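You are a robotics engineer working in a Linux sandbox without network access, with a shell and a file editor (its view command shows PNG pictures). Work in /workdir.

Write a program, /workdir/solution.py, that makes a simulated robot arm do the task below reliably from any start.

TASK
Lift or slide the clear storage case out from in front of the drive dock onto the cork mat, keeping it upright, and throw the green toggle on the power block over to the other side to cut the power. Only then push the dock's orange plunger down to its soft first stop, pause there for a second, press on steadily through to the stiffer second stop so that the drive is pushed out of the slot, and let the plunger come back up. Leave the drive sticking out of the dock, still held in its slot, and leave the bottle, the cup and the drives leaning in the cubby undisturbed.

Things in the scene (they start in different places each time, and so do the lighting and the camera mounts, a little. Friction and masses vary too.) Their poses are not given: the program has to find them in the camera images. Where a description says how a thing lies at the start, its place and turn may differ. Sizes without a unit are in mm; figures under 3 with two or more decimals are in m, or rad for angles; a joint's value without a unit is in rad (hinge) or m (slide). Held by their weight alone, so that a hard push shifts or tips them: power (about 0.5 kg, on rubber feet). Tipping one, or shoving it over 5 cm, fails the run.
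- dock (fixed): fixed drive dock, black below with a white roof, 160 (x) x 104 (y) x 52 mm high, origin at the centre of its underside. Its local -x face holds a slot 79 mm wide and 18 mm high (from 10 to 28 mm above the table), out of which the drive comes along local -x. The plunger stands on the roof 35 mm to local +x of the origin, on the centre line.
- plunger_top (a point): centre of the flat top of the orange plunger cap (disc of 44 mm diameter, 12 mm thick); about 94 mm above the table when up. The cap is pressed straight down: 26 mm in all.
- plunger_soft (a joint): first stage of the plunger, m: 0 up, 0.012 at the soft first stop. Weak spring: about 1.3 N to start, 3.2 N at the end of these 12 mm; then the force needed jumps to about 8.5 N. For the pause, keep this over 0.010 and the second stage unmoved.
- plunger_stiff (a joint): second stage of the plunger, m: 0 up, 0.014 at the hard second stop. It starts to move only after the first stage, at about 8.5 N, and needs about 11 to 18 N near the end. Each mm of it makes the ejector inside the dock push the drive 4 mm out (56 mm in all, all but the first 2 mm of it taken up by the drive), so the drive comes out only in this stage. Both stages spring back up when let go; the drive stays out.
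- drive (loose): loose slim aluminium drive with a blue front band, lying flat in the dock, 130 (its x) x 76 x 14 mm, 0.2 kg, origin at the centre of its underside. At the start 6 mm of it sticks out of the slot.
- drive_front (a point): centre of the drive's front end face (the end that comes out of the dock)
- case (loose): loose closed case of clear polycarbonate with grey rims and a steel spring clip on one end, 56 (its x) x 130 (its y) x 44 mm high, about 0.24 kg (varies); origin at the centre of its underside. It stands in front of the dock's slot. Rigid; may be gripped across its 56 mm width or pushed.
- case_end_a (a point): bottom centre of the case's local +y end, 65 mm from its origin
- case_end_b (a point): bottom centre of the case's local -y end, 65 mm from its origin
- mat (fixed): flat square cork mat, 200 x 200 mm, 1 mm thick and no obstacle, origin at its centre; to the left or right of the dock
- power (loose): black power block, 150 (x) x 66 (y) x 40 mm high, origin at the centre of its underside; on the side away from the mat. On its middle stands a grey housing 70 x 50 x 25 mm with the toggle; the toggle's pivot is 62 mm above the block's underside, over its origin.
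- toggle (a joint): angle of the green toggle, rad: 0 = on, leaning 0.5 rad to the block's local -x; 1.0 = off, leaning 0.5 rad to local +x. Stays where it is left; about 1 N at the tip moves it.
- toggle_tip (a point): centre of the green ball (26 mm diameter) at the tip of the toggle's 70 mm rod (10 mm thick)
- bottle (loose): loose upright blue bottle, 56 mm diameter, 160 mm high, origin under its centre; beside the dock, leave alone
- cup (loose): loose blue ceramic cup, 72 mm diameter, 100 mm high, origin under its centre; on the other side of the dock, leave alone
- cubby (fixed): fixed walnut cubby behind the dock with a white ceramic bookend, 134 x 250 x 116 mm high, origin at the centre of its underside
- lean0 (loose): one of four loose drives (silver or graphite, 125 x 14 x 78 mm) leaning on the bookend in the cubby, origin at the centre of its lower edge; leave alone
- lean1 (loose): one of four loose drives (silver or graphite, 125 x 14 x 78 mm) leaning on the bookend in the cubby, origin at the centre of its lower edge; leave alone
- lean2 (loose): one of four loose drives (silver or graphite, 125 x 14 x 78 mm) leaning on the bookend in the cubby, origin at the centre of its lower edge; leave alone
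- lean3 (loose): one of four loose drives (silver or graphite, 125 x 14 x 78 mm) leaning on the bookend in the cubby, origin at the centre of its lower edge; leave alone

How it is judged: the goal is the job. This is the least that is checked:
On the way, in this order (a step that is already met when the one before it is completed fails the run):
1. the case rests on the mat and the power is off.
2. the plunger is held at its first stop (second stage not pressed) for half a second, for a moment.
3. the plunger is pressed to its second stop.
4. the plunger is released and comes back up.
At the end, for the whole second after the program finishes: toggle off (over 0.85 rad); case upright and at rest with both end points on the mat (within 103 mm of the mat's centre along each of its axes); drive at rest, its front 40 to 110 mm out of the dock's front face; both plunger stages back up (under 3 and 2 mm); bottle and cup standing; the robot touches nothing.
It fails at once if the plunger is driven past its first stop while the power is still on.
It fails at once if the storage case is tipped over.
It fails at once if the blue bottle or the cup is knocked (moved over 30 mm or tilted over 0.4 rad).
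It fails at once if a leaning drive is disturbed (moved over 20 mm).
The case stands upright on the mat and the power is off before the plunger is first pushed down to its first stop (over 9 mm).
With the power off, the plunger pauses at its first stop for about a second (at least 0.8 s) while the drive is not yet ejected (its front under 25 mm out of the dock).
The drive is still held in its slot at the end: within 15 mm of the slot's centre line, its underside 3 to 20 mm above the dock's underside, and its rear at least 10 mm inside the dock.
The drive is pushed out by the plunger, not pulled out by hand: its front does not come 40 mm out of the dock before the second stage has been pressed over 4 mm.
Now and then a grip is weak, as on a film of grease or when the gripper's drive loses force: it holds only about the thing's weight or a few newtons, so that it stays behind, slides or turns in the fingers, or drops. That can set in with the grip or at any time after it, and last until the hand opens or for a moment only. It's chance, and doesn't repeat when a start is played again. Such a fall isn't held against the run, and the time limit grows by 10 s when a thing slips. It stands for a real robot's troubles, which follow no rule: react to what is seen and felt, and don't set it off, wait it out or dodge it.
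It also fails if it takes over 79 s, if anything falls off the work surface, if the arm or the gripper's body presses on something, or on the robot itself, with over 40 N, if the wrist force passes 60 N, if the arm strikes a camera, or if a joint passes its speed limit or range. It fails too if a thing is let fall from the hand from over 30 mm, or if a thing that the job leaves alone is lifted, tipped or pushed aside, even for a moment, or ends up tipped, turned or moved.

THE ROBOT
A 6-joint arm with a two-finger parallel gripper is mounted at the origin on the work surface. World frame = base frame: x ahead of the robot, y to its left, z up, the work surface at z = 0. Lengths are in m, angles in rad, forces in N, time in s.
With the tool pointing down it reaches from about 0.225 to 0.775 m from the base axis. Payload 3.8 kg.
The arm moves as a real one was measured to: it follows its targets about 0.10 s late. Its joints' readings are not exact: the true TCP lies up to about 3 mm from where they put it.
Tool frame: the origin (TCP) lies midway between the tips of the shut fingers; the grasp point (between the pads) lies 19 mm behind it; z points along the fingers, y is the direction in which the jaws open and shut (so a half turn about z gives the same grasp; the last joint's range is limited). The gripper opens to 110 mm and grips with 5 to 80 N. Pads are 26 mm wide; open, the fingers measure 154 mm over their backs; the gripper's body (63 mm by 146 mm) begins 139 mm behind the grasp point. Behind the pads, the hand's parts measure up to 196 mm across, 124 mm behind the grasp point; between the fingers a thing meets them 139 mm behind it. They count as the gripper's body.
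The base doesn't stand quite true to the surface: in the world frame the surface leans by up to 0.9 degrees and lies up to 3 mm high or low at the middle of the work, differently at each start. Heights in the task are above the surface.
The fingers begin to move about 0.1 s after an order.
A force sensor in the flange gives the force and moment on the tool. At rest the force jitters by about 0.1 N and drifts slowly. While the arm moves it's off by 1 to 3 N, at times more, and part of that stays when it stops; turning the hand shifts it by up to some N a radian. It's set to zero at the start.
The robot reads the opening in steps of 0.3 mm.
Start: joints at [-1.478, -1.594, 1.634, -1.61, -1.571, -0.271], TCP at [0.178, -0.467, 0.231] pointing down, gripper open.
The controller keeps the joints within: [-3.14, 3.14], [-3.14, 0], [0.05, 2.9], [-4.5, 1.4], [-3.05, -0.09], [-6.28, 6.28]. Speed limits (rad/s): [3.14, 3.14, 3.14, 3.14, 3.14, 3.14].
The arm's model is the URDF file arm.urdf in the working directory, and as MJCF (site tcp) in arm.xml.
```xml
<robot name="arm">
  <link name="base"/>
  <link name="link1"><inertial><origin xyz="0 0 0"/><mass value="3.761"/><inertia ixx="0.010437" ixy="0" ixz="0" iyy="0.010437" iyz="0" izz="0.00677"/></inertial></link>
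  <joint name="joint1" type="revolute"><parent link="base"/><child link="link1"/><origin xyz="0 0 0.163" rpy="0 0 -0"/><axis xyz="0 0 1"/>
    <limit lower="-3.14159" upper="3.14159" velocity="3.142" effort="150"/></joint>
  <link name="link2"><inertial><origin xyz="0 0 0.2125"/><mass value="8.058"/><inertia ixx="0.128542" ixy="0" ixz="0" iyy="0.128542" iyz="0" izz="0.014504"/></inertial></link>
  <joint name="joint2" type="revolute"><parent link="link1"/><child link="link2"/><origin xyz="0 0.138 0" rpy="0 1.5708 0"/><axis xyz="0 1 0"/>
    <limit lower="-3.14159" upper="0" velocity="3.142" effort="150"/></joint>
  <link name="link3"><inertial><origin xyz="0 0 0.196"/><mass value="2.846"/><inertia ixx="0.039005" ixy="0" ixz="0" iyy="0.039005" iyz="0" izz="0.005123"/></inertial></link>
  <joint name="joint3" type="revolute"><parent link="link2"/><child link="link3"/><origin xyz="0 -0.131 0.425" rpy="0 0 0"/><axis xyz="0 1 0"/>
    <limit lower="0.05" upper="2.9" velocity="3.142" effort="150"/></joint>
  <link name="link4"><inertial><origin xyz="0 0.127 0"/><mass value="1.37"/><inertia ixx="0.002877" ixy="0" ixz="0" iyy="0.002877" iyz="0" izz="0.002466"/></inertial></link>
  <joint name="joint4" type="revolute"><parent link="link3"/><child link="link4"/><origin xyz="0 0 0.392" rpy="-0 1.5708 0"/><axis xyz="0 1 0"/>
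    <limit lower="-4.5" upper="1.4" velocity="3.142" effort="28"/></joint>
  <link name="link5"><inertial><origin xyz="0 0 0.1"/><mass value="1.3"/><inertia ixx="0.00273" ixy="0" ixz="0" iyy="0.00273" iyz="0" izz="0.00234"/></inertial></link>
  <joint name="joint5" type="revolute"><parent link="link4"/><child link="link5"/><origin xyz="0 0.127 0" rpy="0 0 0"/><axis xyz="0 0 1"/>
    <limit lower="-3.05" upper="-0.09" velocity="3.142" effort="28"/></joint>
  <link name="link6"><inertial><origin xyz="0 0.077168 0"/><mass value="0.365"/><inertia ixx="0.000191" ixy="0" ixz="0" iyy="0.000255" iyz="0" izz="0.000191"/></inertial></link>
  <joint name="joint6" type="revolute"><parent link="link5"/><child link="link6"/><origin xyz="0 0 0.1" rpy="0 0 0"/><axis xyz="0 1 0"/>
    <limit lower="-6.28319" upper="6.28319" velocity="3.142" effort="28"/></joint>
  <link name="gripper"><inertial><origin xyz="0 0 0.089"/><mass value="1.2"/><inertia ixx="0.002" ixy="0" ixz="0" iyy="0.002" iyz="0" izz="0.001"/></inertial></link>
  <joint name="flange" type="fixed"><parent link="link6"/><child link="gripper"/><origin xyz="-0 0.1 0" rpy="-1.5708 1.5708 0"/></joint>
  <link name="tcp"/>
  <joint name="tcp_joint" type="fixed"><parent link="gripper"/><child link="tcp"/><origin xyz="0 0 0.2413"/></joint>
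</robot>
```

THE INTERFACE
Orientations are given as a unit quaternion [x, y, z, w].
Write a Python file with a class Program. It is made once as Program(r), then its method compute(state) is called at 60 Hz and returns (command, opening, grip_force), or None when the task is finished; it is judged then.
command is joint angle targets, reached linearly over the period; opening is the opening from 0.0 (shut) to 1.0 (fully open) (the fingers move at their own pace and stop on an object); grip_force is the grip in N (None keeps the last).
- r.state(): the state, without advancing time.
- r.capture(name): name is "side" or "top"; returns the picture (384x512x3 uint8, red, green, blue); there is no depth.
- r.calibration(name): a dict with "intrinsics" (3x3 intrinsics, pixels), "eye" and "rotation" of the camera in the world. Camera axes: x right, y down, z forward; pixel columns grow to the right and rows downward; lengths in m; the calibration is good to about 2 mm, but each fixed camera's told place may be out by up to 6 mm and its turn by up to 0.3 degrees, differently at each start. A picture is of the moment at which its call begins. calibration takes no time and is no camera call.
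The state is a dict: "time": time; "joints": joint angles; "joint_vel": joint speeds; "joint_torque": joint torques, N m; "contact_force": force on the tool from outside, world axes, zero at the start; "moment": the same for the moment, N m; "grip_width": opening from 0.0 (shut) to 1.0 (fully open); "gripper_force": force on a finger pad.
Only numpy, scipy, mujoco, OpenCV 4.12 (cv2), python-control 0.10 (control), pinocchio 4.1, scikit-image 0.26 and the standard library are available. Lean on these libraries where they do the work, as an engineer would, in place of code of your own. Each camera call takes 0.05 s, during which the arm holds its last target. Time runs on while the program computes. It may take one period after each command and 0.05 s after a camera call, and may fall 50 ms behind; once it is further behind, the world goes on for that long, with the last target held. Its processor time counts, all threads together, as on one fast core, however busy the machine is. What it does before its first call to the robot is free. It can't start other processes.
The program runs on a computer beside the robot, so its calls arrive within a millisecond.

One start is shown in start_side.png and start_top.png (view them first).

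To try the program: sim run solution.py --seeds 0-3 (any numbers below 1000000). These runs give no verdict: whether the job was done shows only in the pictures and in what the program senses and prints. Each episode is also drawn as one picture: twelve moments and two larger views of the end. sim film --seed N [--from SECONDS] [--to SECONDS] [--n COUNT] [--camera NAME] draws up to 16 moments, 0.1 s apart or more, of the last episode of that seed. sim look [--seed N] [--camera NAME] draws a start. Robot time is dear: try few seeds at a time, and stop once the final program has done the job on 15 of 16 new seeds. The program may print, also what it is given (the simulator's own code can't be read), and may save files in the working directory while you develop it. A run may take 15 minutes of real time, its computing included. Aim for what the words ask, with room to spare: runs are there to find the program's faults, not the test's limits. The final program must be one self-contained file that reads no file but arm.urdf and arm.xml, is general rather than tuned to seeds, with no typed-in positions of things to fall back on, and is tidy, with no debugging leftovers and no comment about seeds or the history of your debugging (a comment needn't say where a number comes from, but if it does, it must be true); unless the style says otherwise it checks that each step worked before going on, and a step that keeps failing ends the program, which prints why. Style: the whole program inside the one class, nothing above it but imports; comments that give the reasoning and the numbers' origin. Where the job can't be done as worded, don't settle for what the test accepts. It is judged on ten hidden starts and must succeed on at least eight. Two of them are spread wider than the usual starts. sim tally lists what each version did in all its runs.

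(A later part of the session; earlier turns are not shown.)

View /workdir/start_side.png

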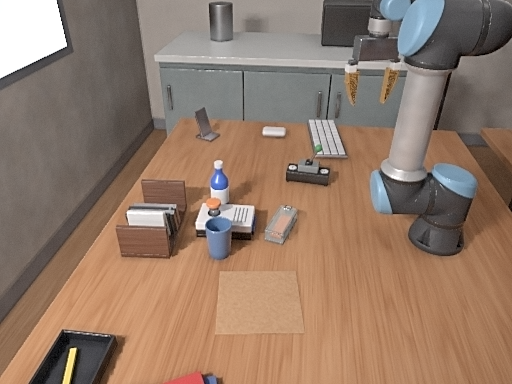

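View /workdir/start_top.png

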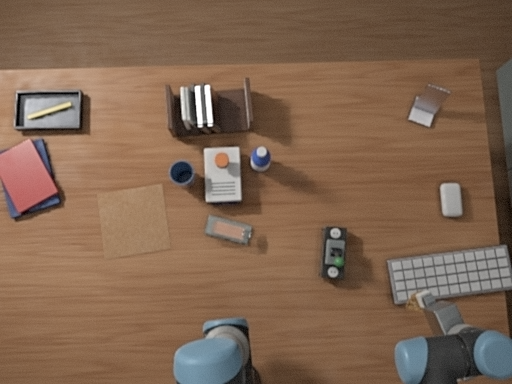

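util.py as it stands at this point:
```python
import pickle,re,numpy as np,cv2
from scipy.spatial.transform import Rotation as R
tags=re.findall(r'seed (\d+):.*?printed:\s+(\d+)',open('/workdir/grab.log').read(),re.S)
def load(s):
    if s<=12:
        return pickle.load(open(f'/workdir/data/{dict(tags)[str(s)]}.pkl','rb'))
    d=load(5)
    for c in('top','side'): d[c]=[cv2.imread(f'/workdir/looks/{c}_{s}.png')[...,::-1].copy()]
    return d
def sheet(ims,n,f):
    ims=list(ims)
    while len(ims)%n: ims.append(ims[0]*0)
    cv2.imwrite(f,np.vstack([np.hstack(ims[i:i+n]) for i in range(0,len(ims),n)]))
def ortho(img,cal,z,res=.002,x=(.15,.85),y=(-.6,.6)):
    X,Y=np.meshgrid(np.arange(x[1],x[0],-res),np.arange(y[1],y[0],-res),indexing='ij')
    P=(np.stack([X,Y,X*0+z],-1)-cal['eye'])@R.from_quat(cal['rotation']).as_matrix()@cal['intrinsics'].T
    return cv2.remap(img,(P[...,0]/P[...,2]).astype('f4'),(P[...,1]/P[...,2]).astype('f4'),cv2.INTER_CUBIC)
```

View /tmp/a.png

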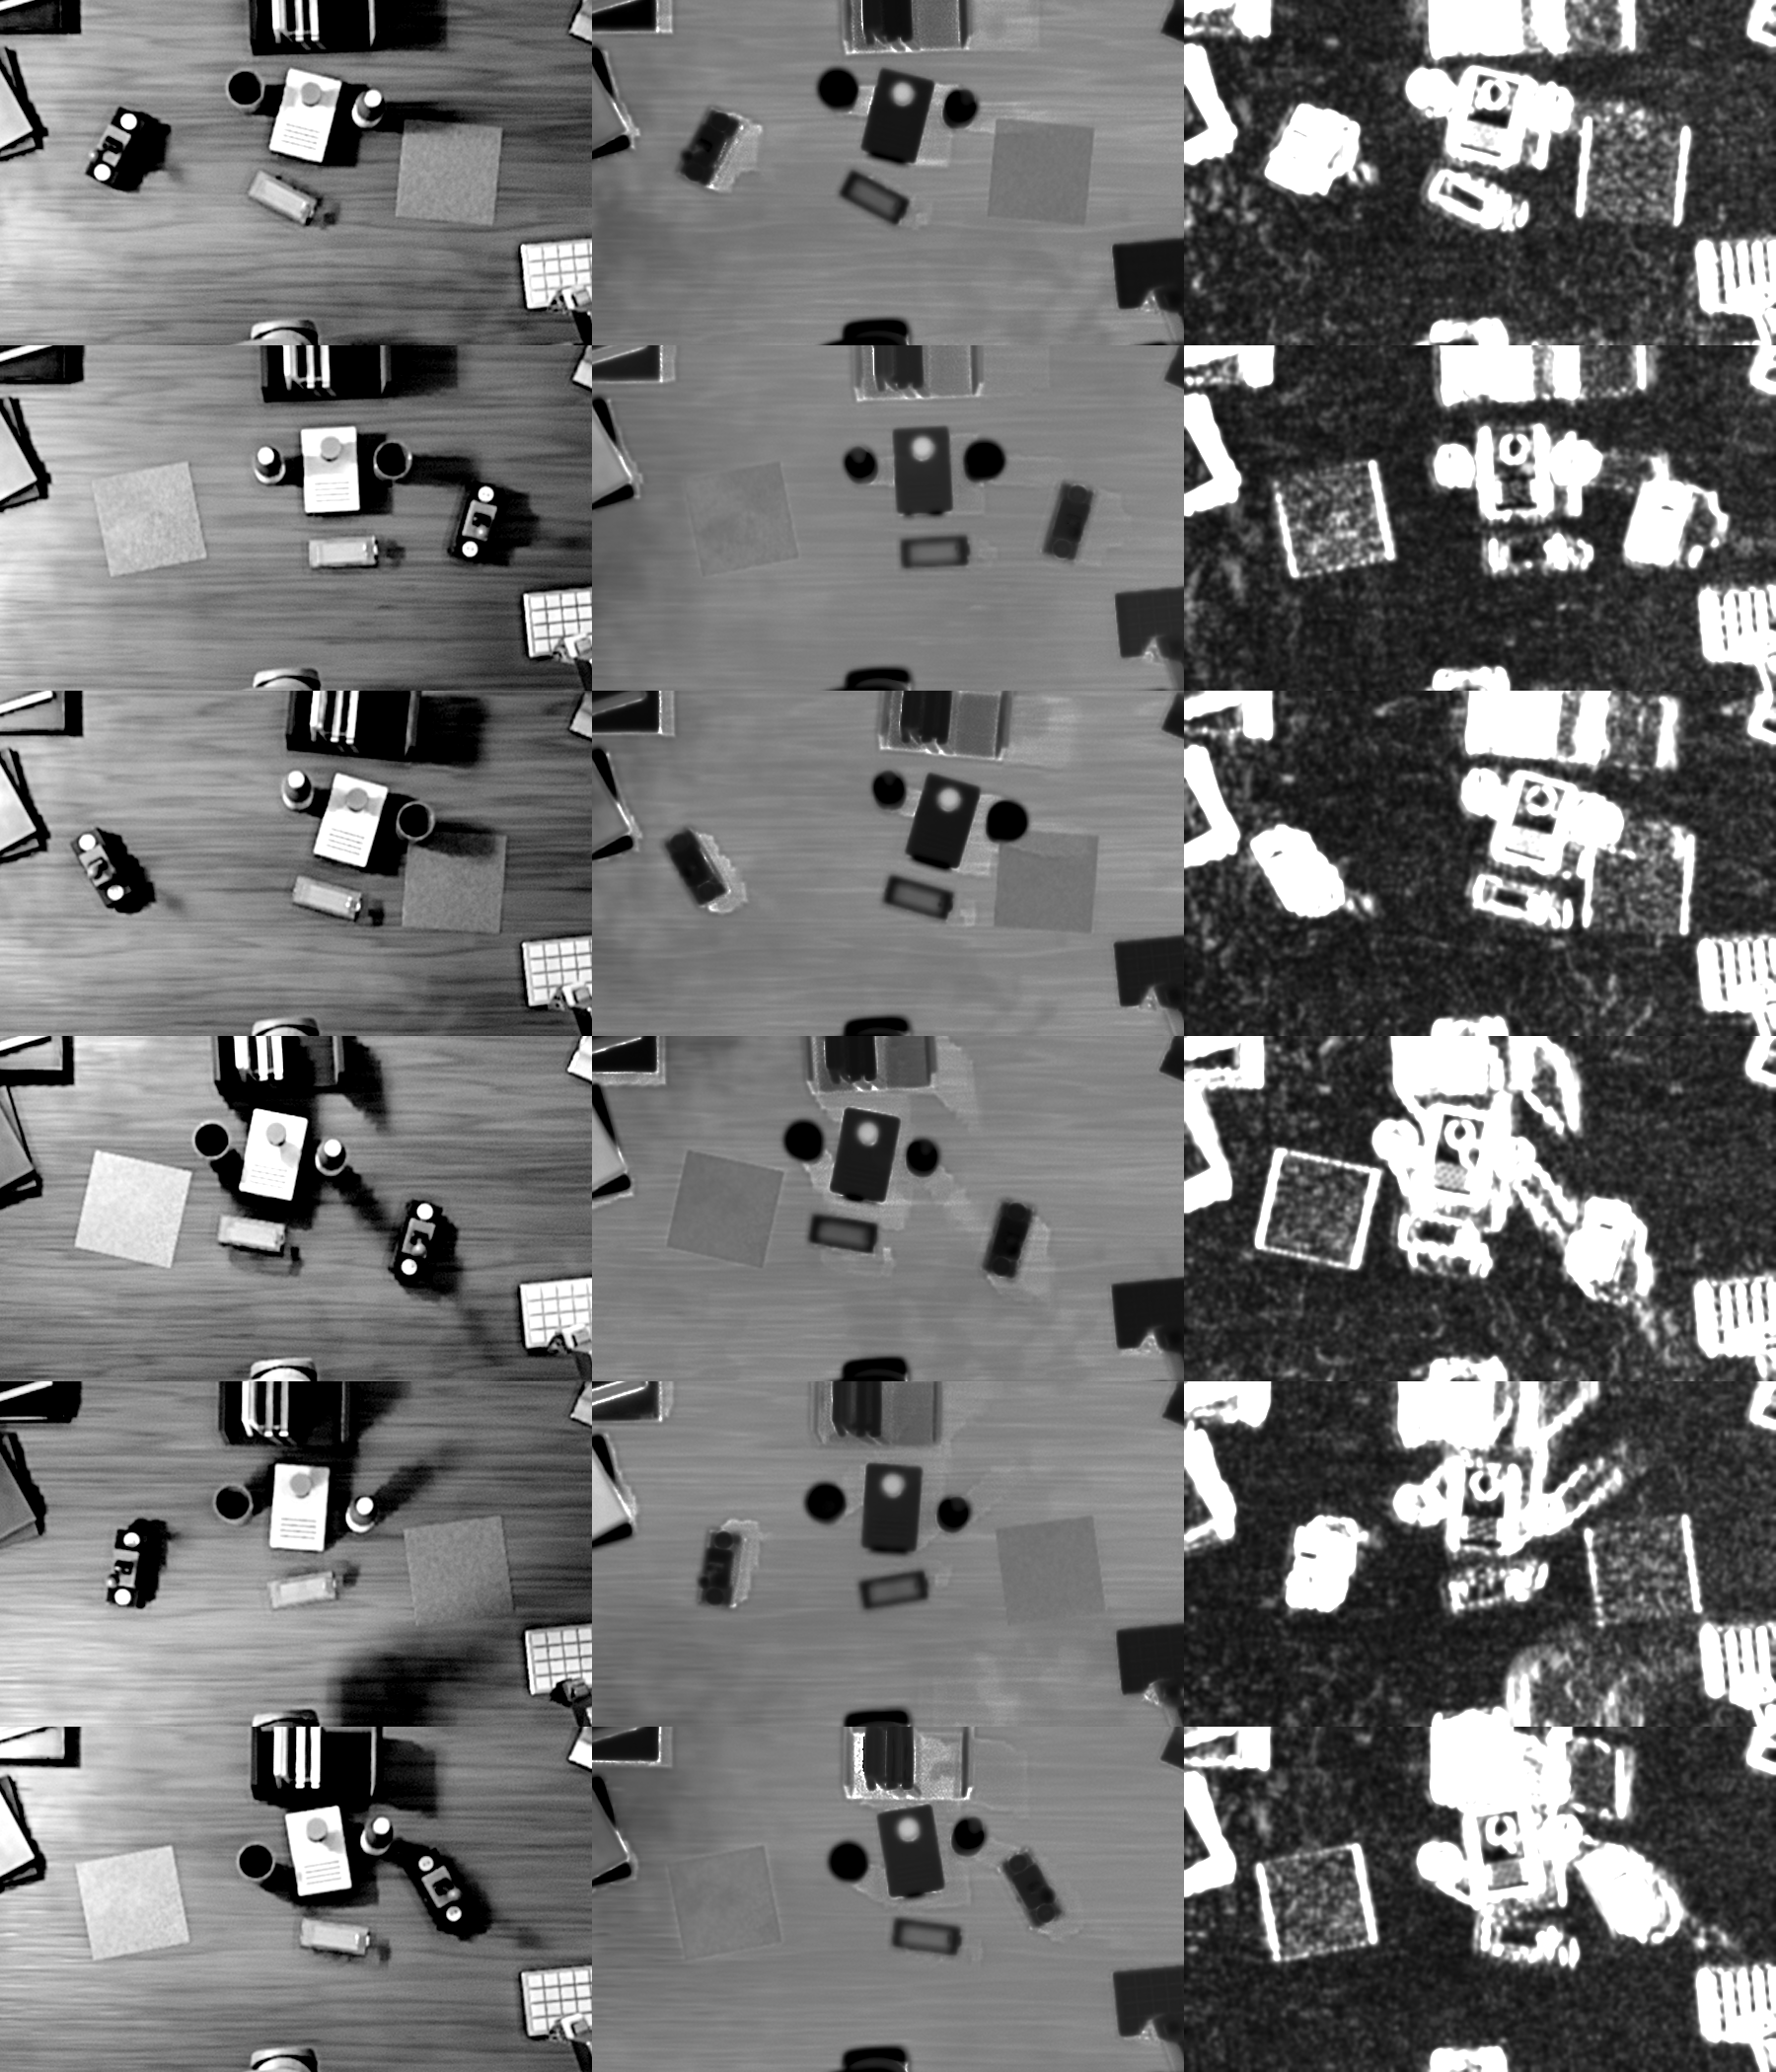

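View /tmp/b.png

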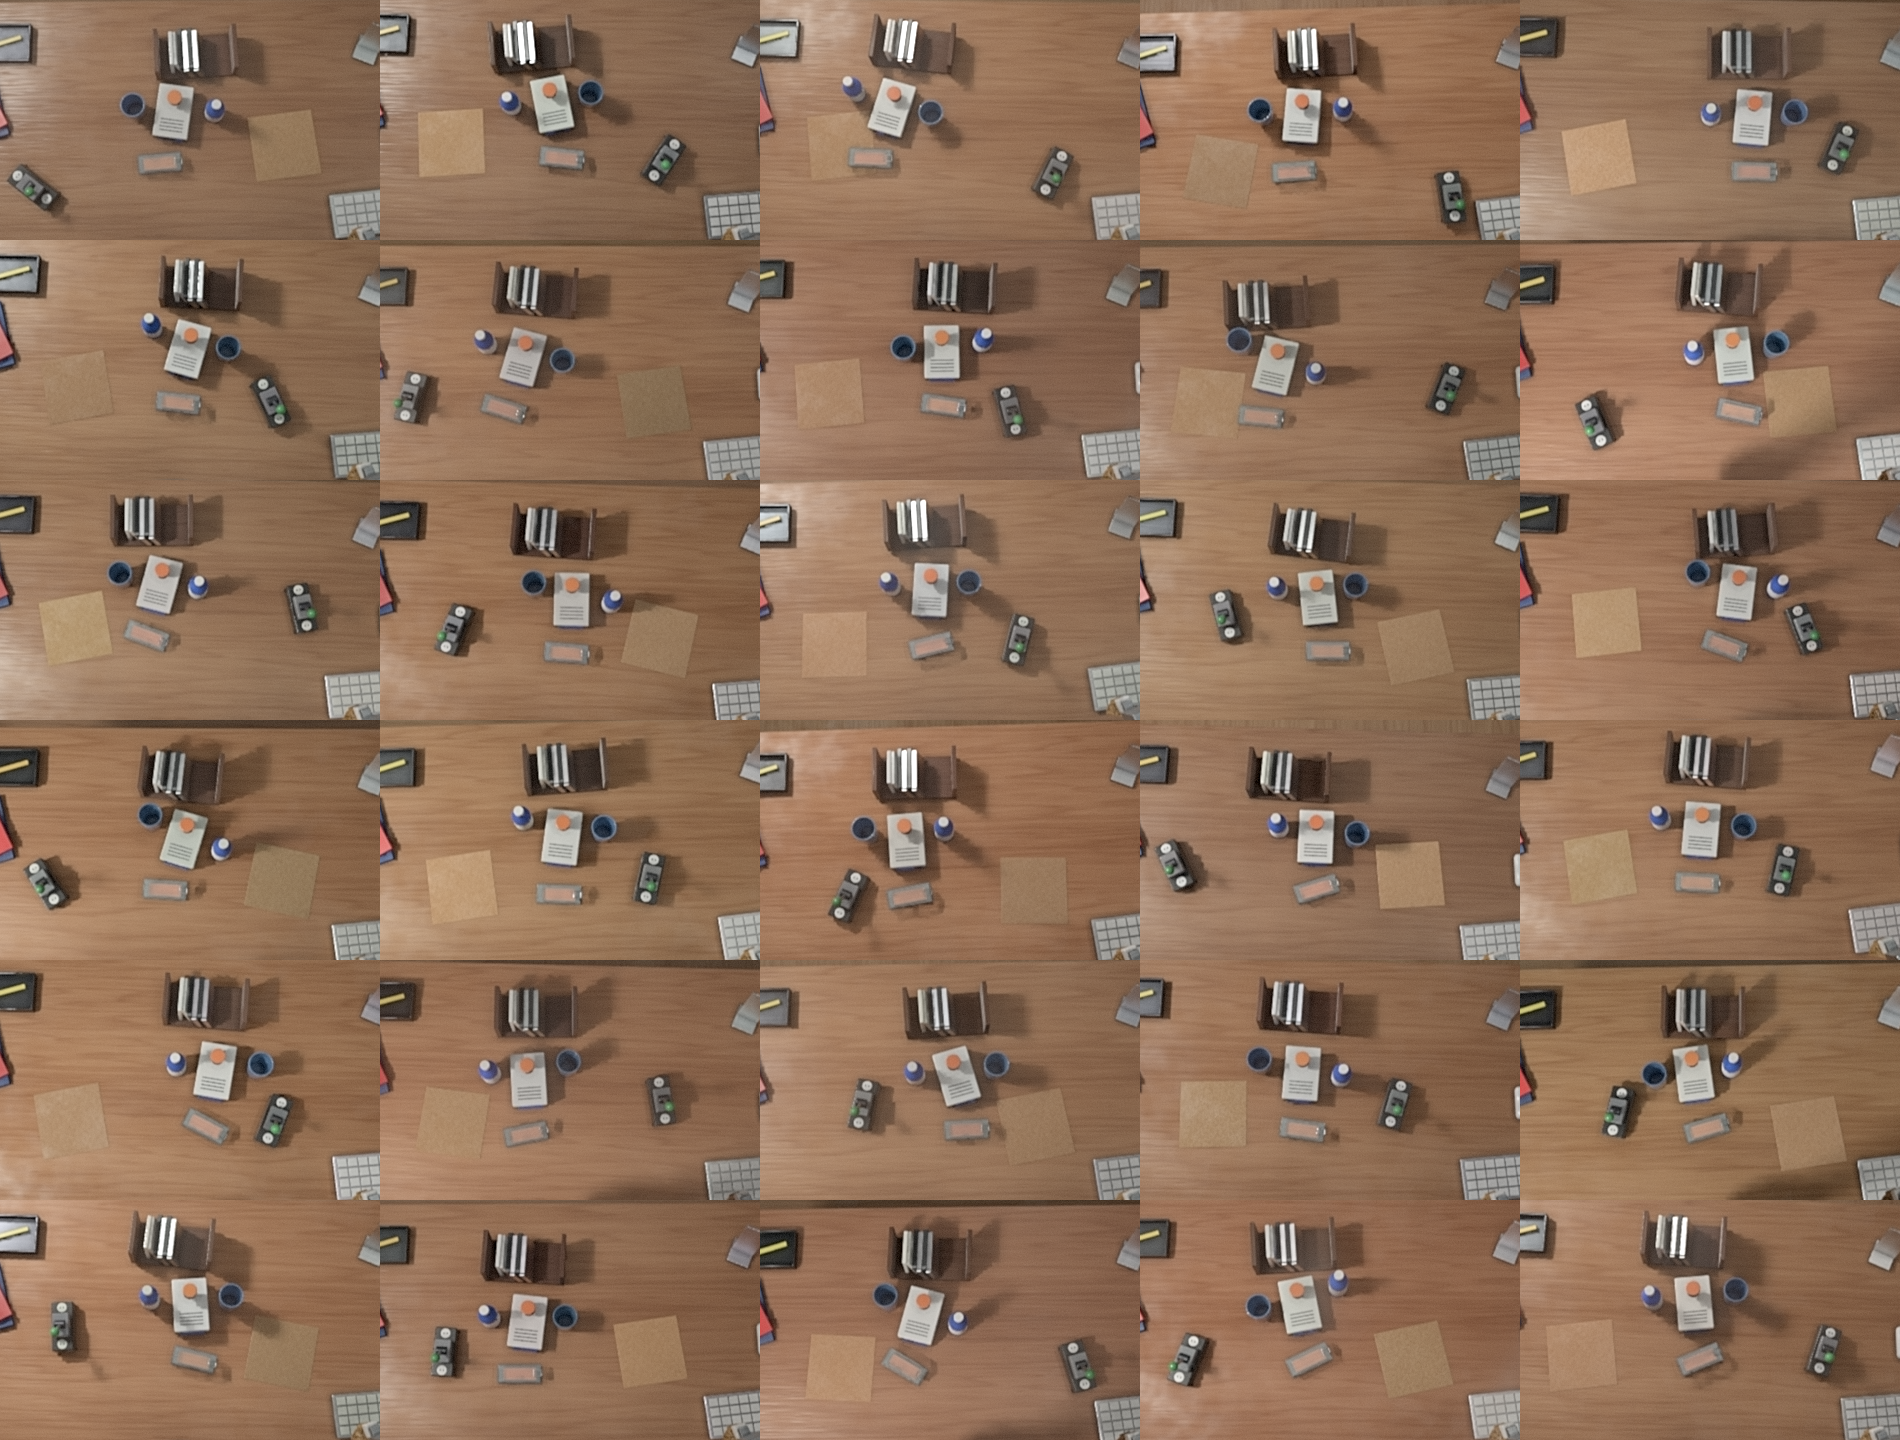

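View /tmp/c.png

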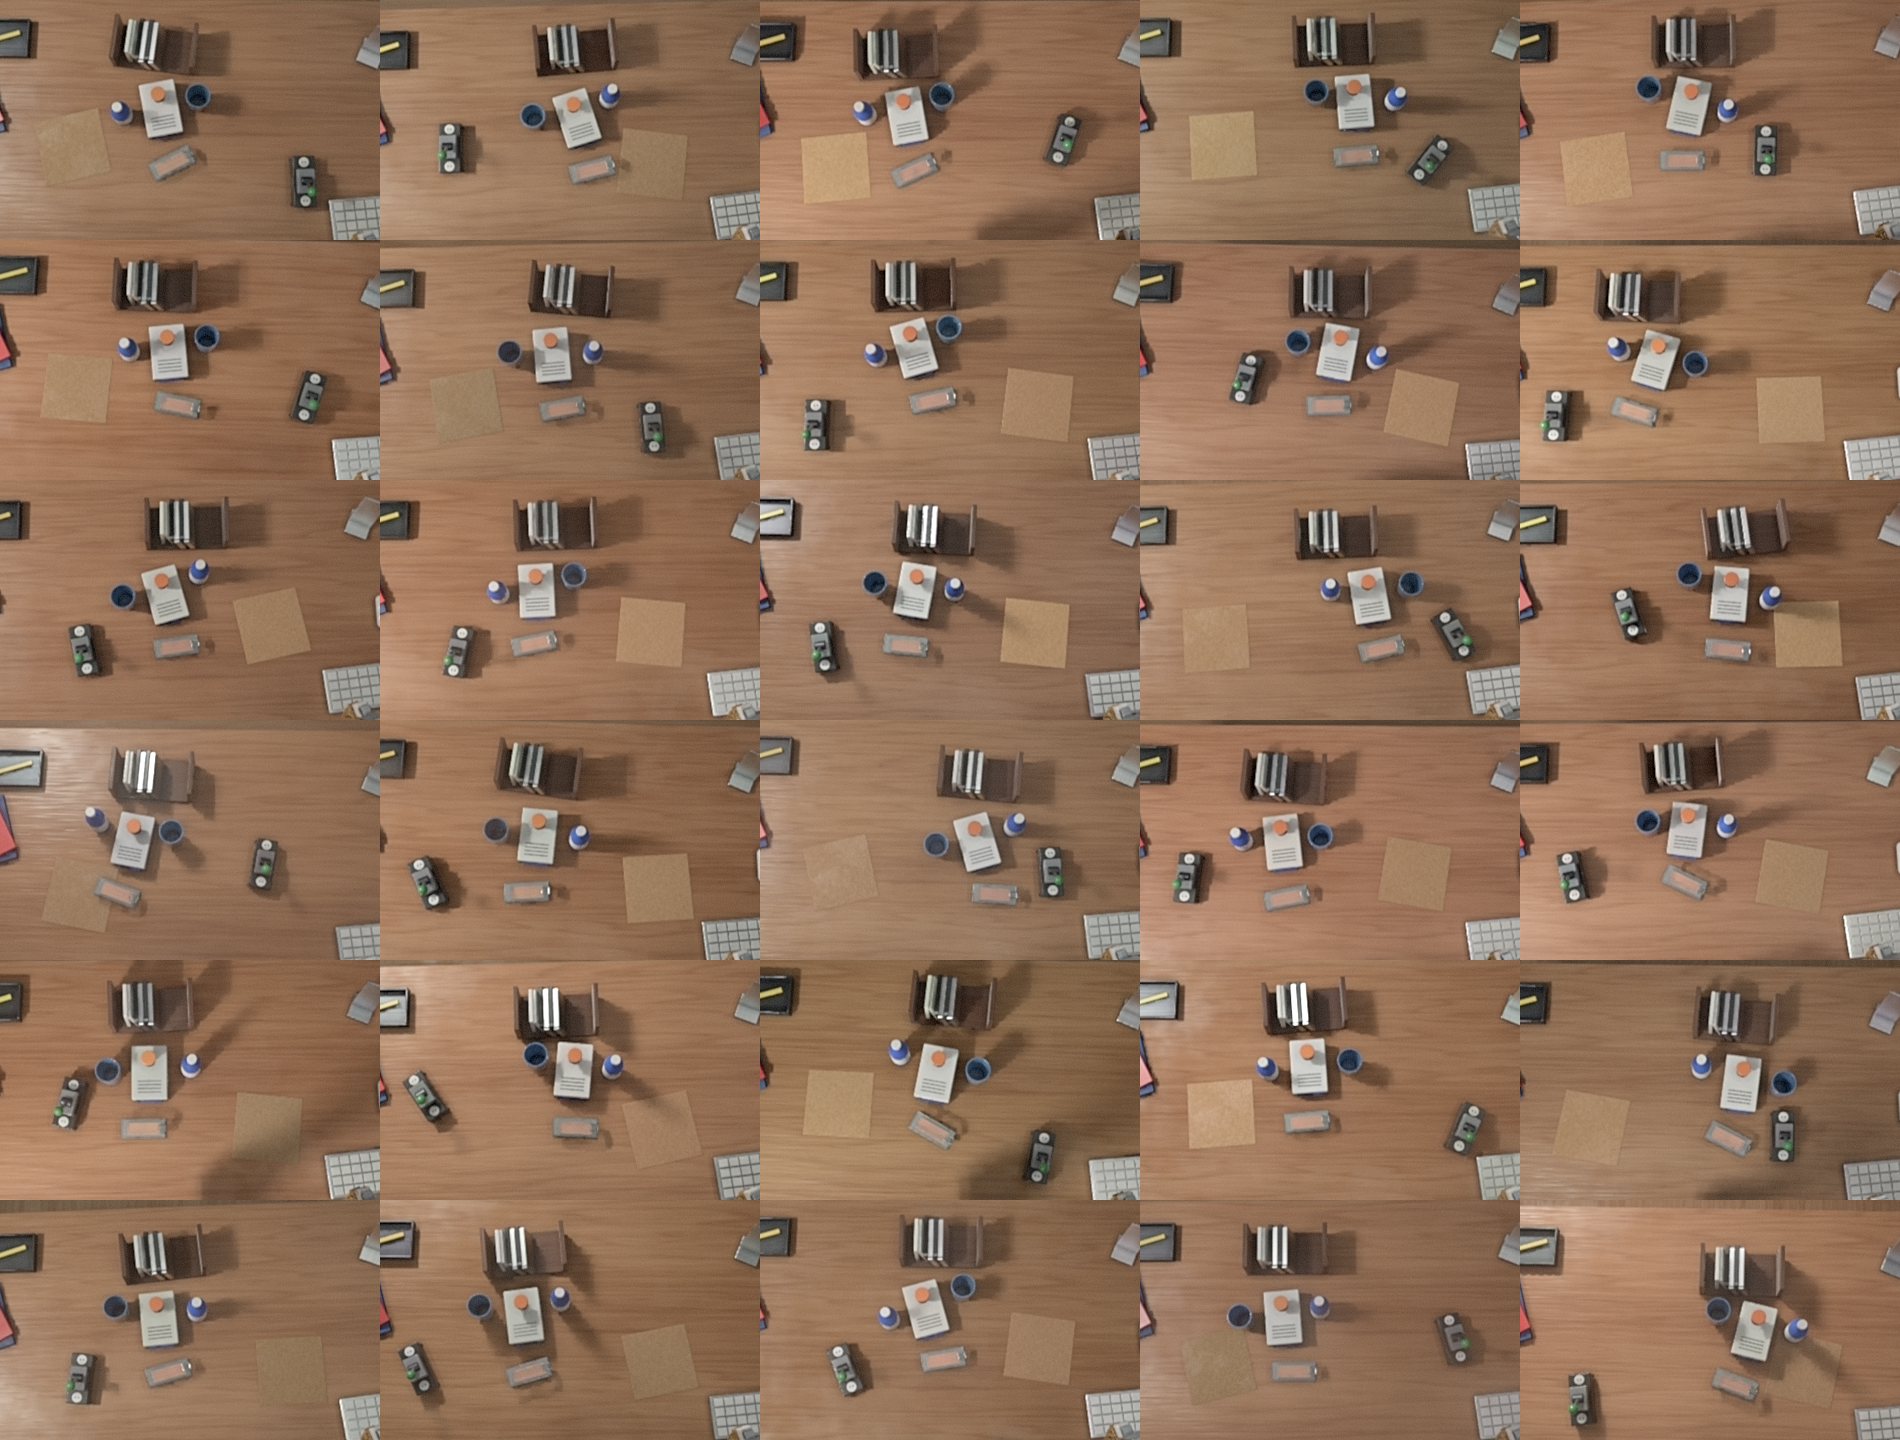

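```bash
cd /workdir; cat > t1.py <<'E'
from util import *
from scipy import ndimage as ni
def back(cal,uv,z):
    d=R.from_quat(cal['rotation']).apply(np.linalg.solve(cal['intrinsics'],[*uv,1]))
    return cal['eye']+d*(z-cal['eye'][2])/d[2]
ims=[]
for s in range(1,13):
    d=load(s); out=[]
    for c in('top','side'):
        t=np.mean(d[c],0); l=np.log(t+8)
        g=l[...,1]-np.maximum(l[...,0],l[...,2]); m=g>.15
        lab,n=ni.label(m); k=np.argmax(ni.sum(m,lab,range(1,n+1)))+1
        v,u=ni.center_of_mass(lab==k); out.append(back(d['cal'][c],(u,v),.1234))
    t=np.mean(d['top'],0).astype('f4')
    o=ortho(t,d['cal']['top'],.02,.001,(.4,.62),(-.8,-.58)); m=np.log(o[...,0]/o[...,2])<.3
    v,u=ni.center_of_mass(m)
    print(s,np.round(out[0]*1e3,1),np.round((out[1]-out[0])*1e3,1),'mouse',round(v,1),round(u,1))
    b=out[0]
    ims.append(ortho(t,d['cal']['top'],.04,.0006,(b[0]-.08,b[0]+.1301),(b[1]-.08,b[1]+.0801))[:340,:260,::-1])
    ims.append(cv2.resize(ortho(t,d['cal']['top'],.044,.0006,(.34,.5501),(-.14,.1401))[:340,:460,::-1],(460,340)))
sheet([np.hstack(ims[i:i+2]) for i in range(0,24,2)],3,'/tmp/a.png')
d=load(6); cv2.imwrite('/tmp/b.png',cv2.resize(np.mean(d['side'],0)[0:130,320:440,::-1],None,fx=7,fy=7,interpolation=cv2.INTER_CUBIC))
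E
python3 t1.py
```

View /tmp/a.png

View /tmp/b.png

```text
1 [ 473.7 -217.8  123.4] [  1.  -16.4   0. ] mouse 104.5 64.7
2 [514.7 369.  123.4] [1.2 2.5 0. ] mouse 93.9 74.7
3 [ 459.3 -350.5  123.4] [-2.2 -1.3  0. ] mouse 100.1 81.6
4 [468.6 414.4 123.4] [0.2 0.3 0. ] mouse 107.6 78.1
5 [ 402.6 -273.3  123.4] [3.5 3.4 0. ] mouse 105.1 72.5
6 [436.4 336.2 123.4] [ 5.4 -2.4  0. ] mouse 99.9 82.6
7 [ 464.5 -288.3  123.4] [ 4.9 -1.7  0. ] mouse 100.2 76.7
8 [ 505.5 -388.3  123.4] [ -2.2 -18.5   0. ] mouse 101.1 81.2
9 [ 492.6 -296.2  123.4] [-1.8 17.2  0. ] mouse 93.9 76.6
10 [ 472.6 -237.8  123.4] [1.1 9.6 0. ] mouse 103.0 74.7
11 [467.  370.9 123.4] [12.1 -0.4  0. ] mouse 106.5 78.2
12 [ 407.3 -229.9  123.4] [  3.6 -14.2   0. ] mouse 100.2 74.1
[ WARN:0@0.668] global loadsave.cpp:1063 imwrite_ Unsupported depth image for selected encoder is fallbacked to CV_8U.
```

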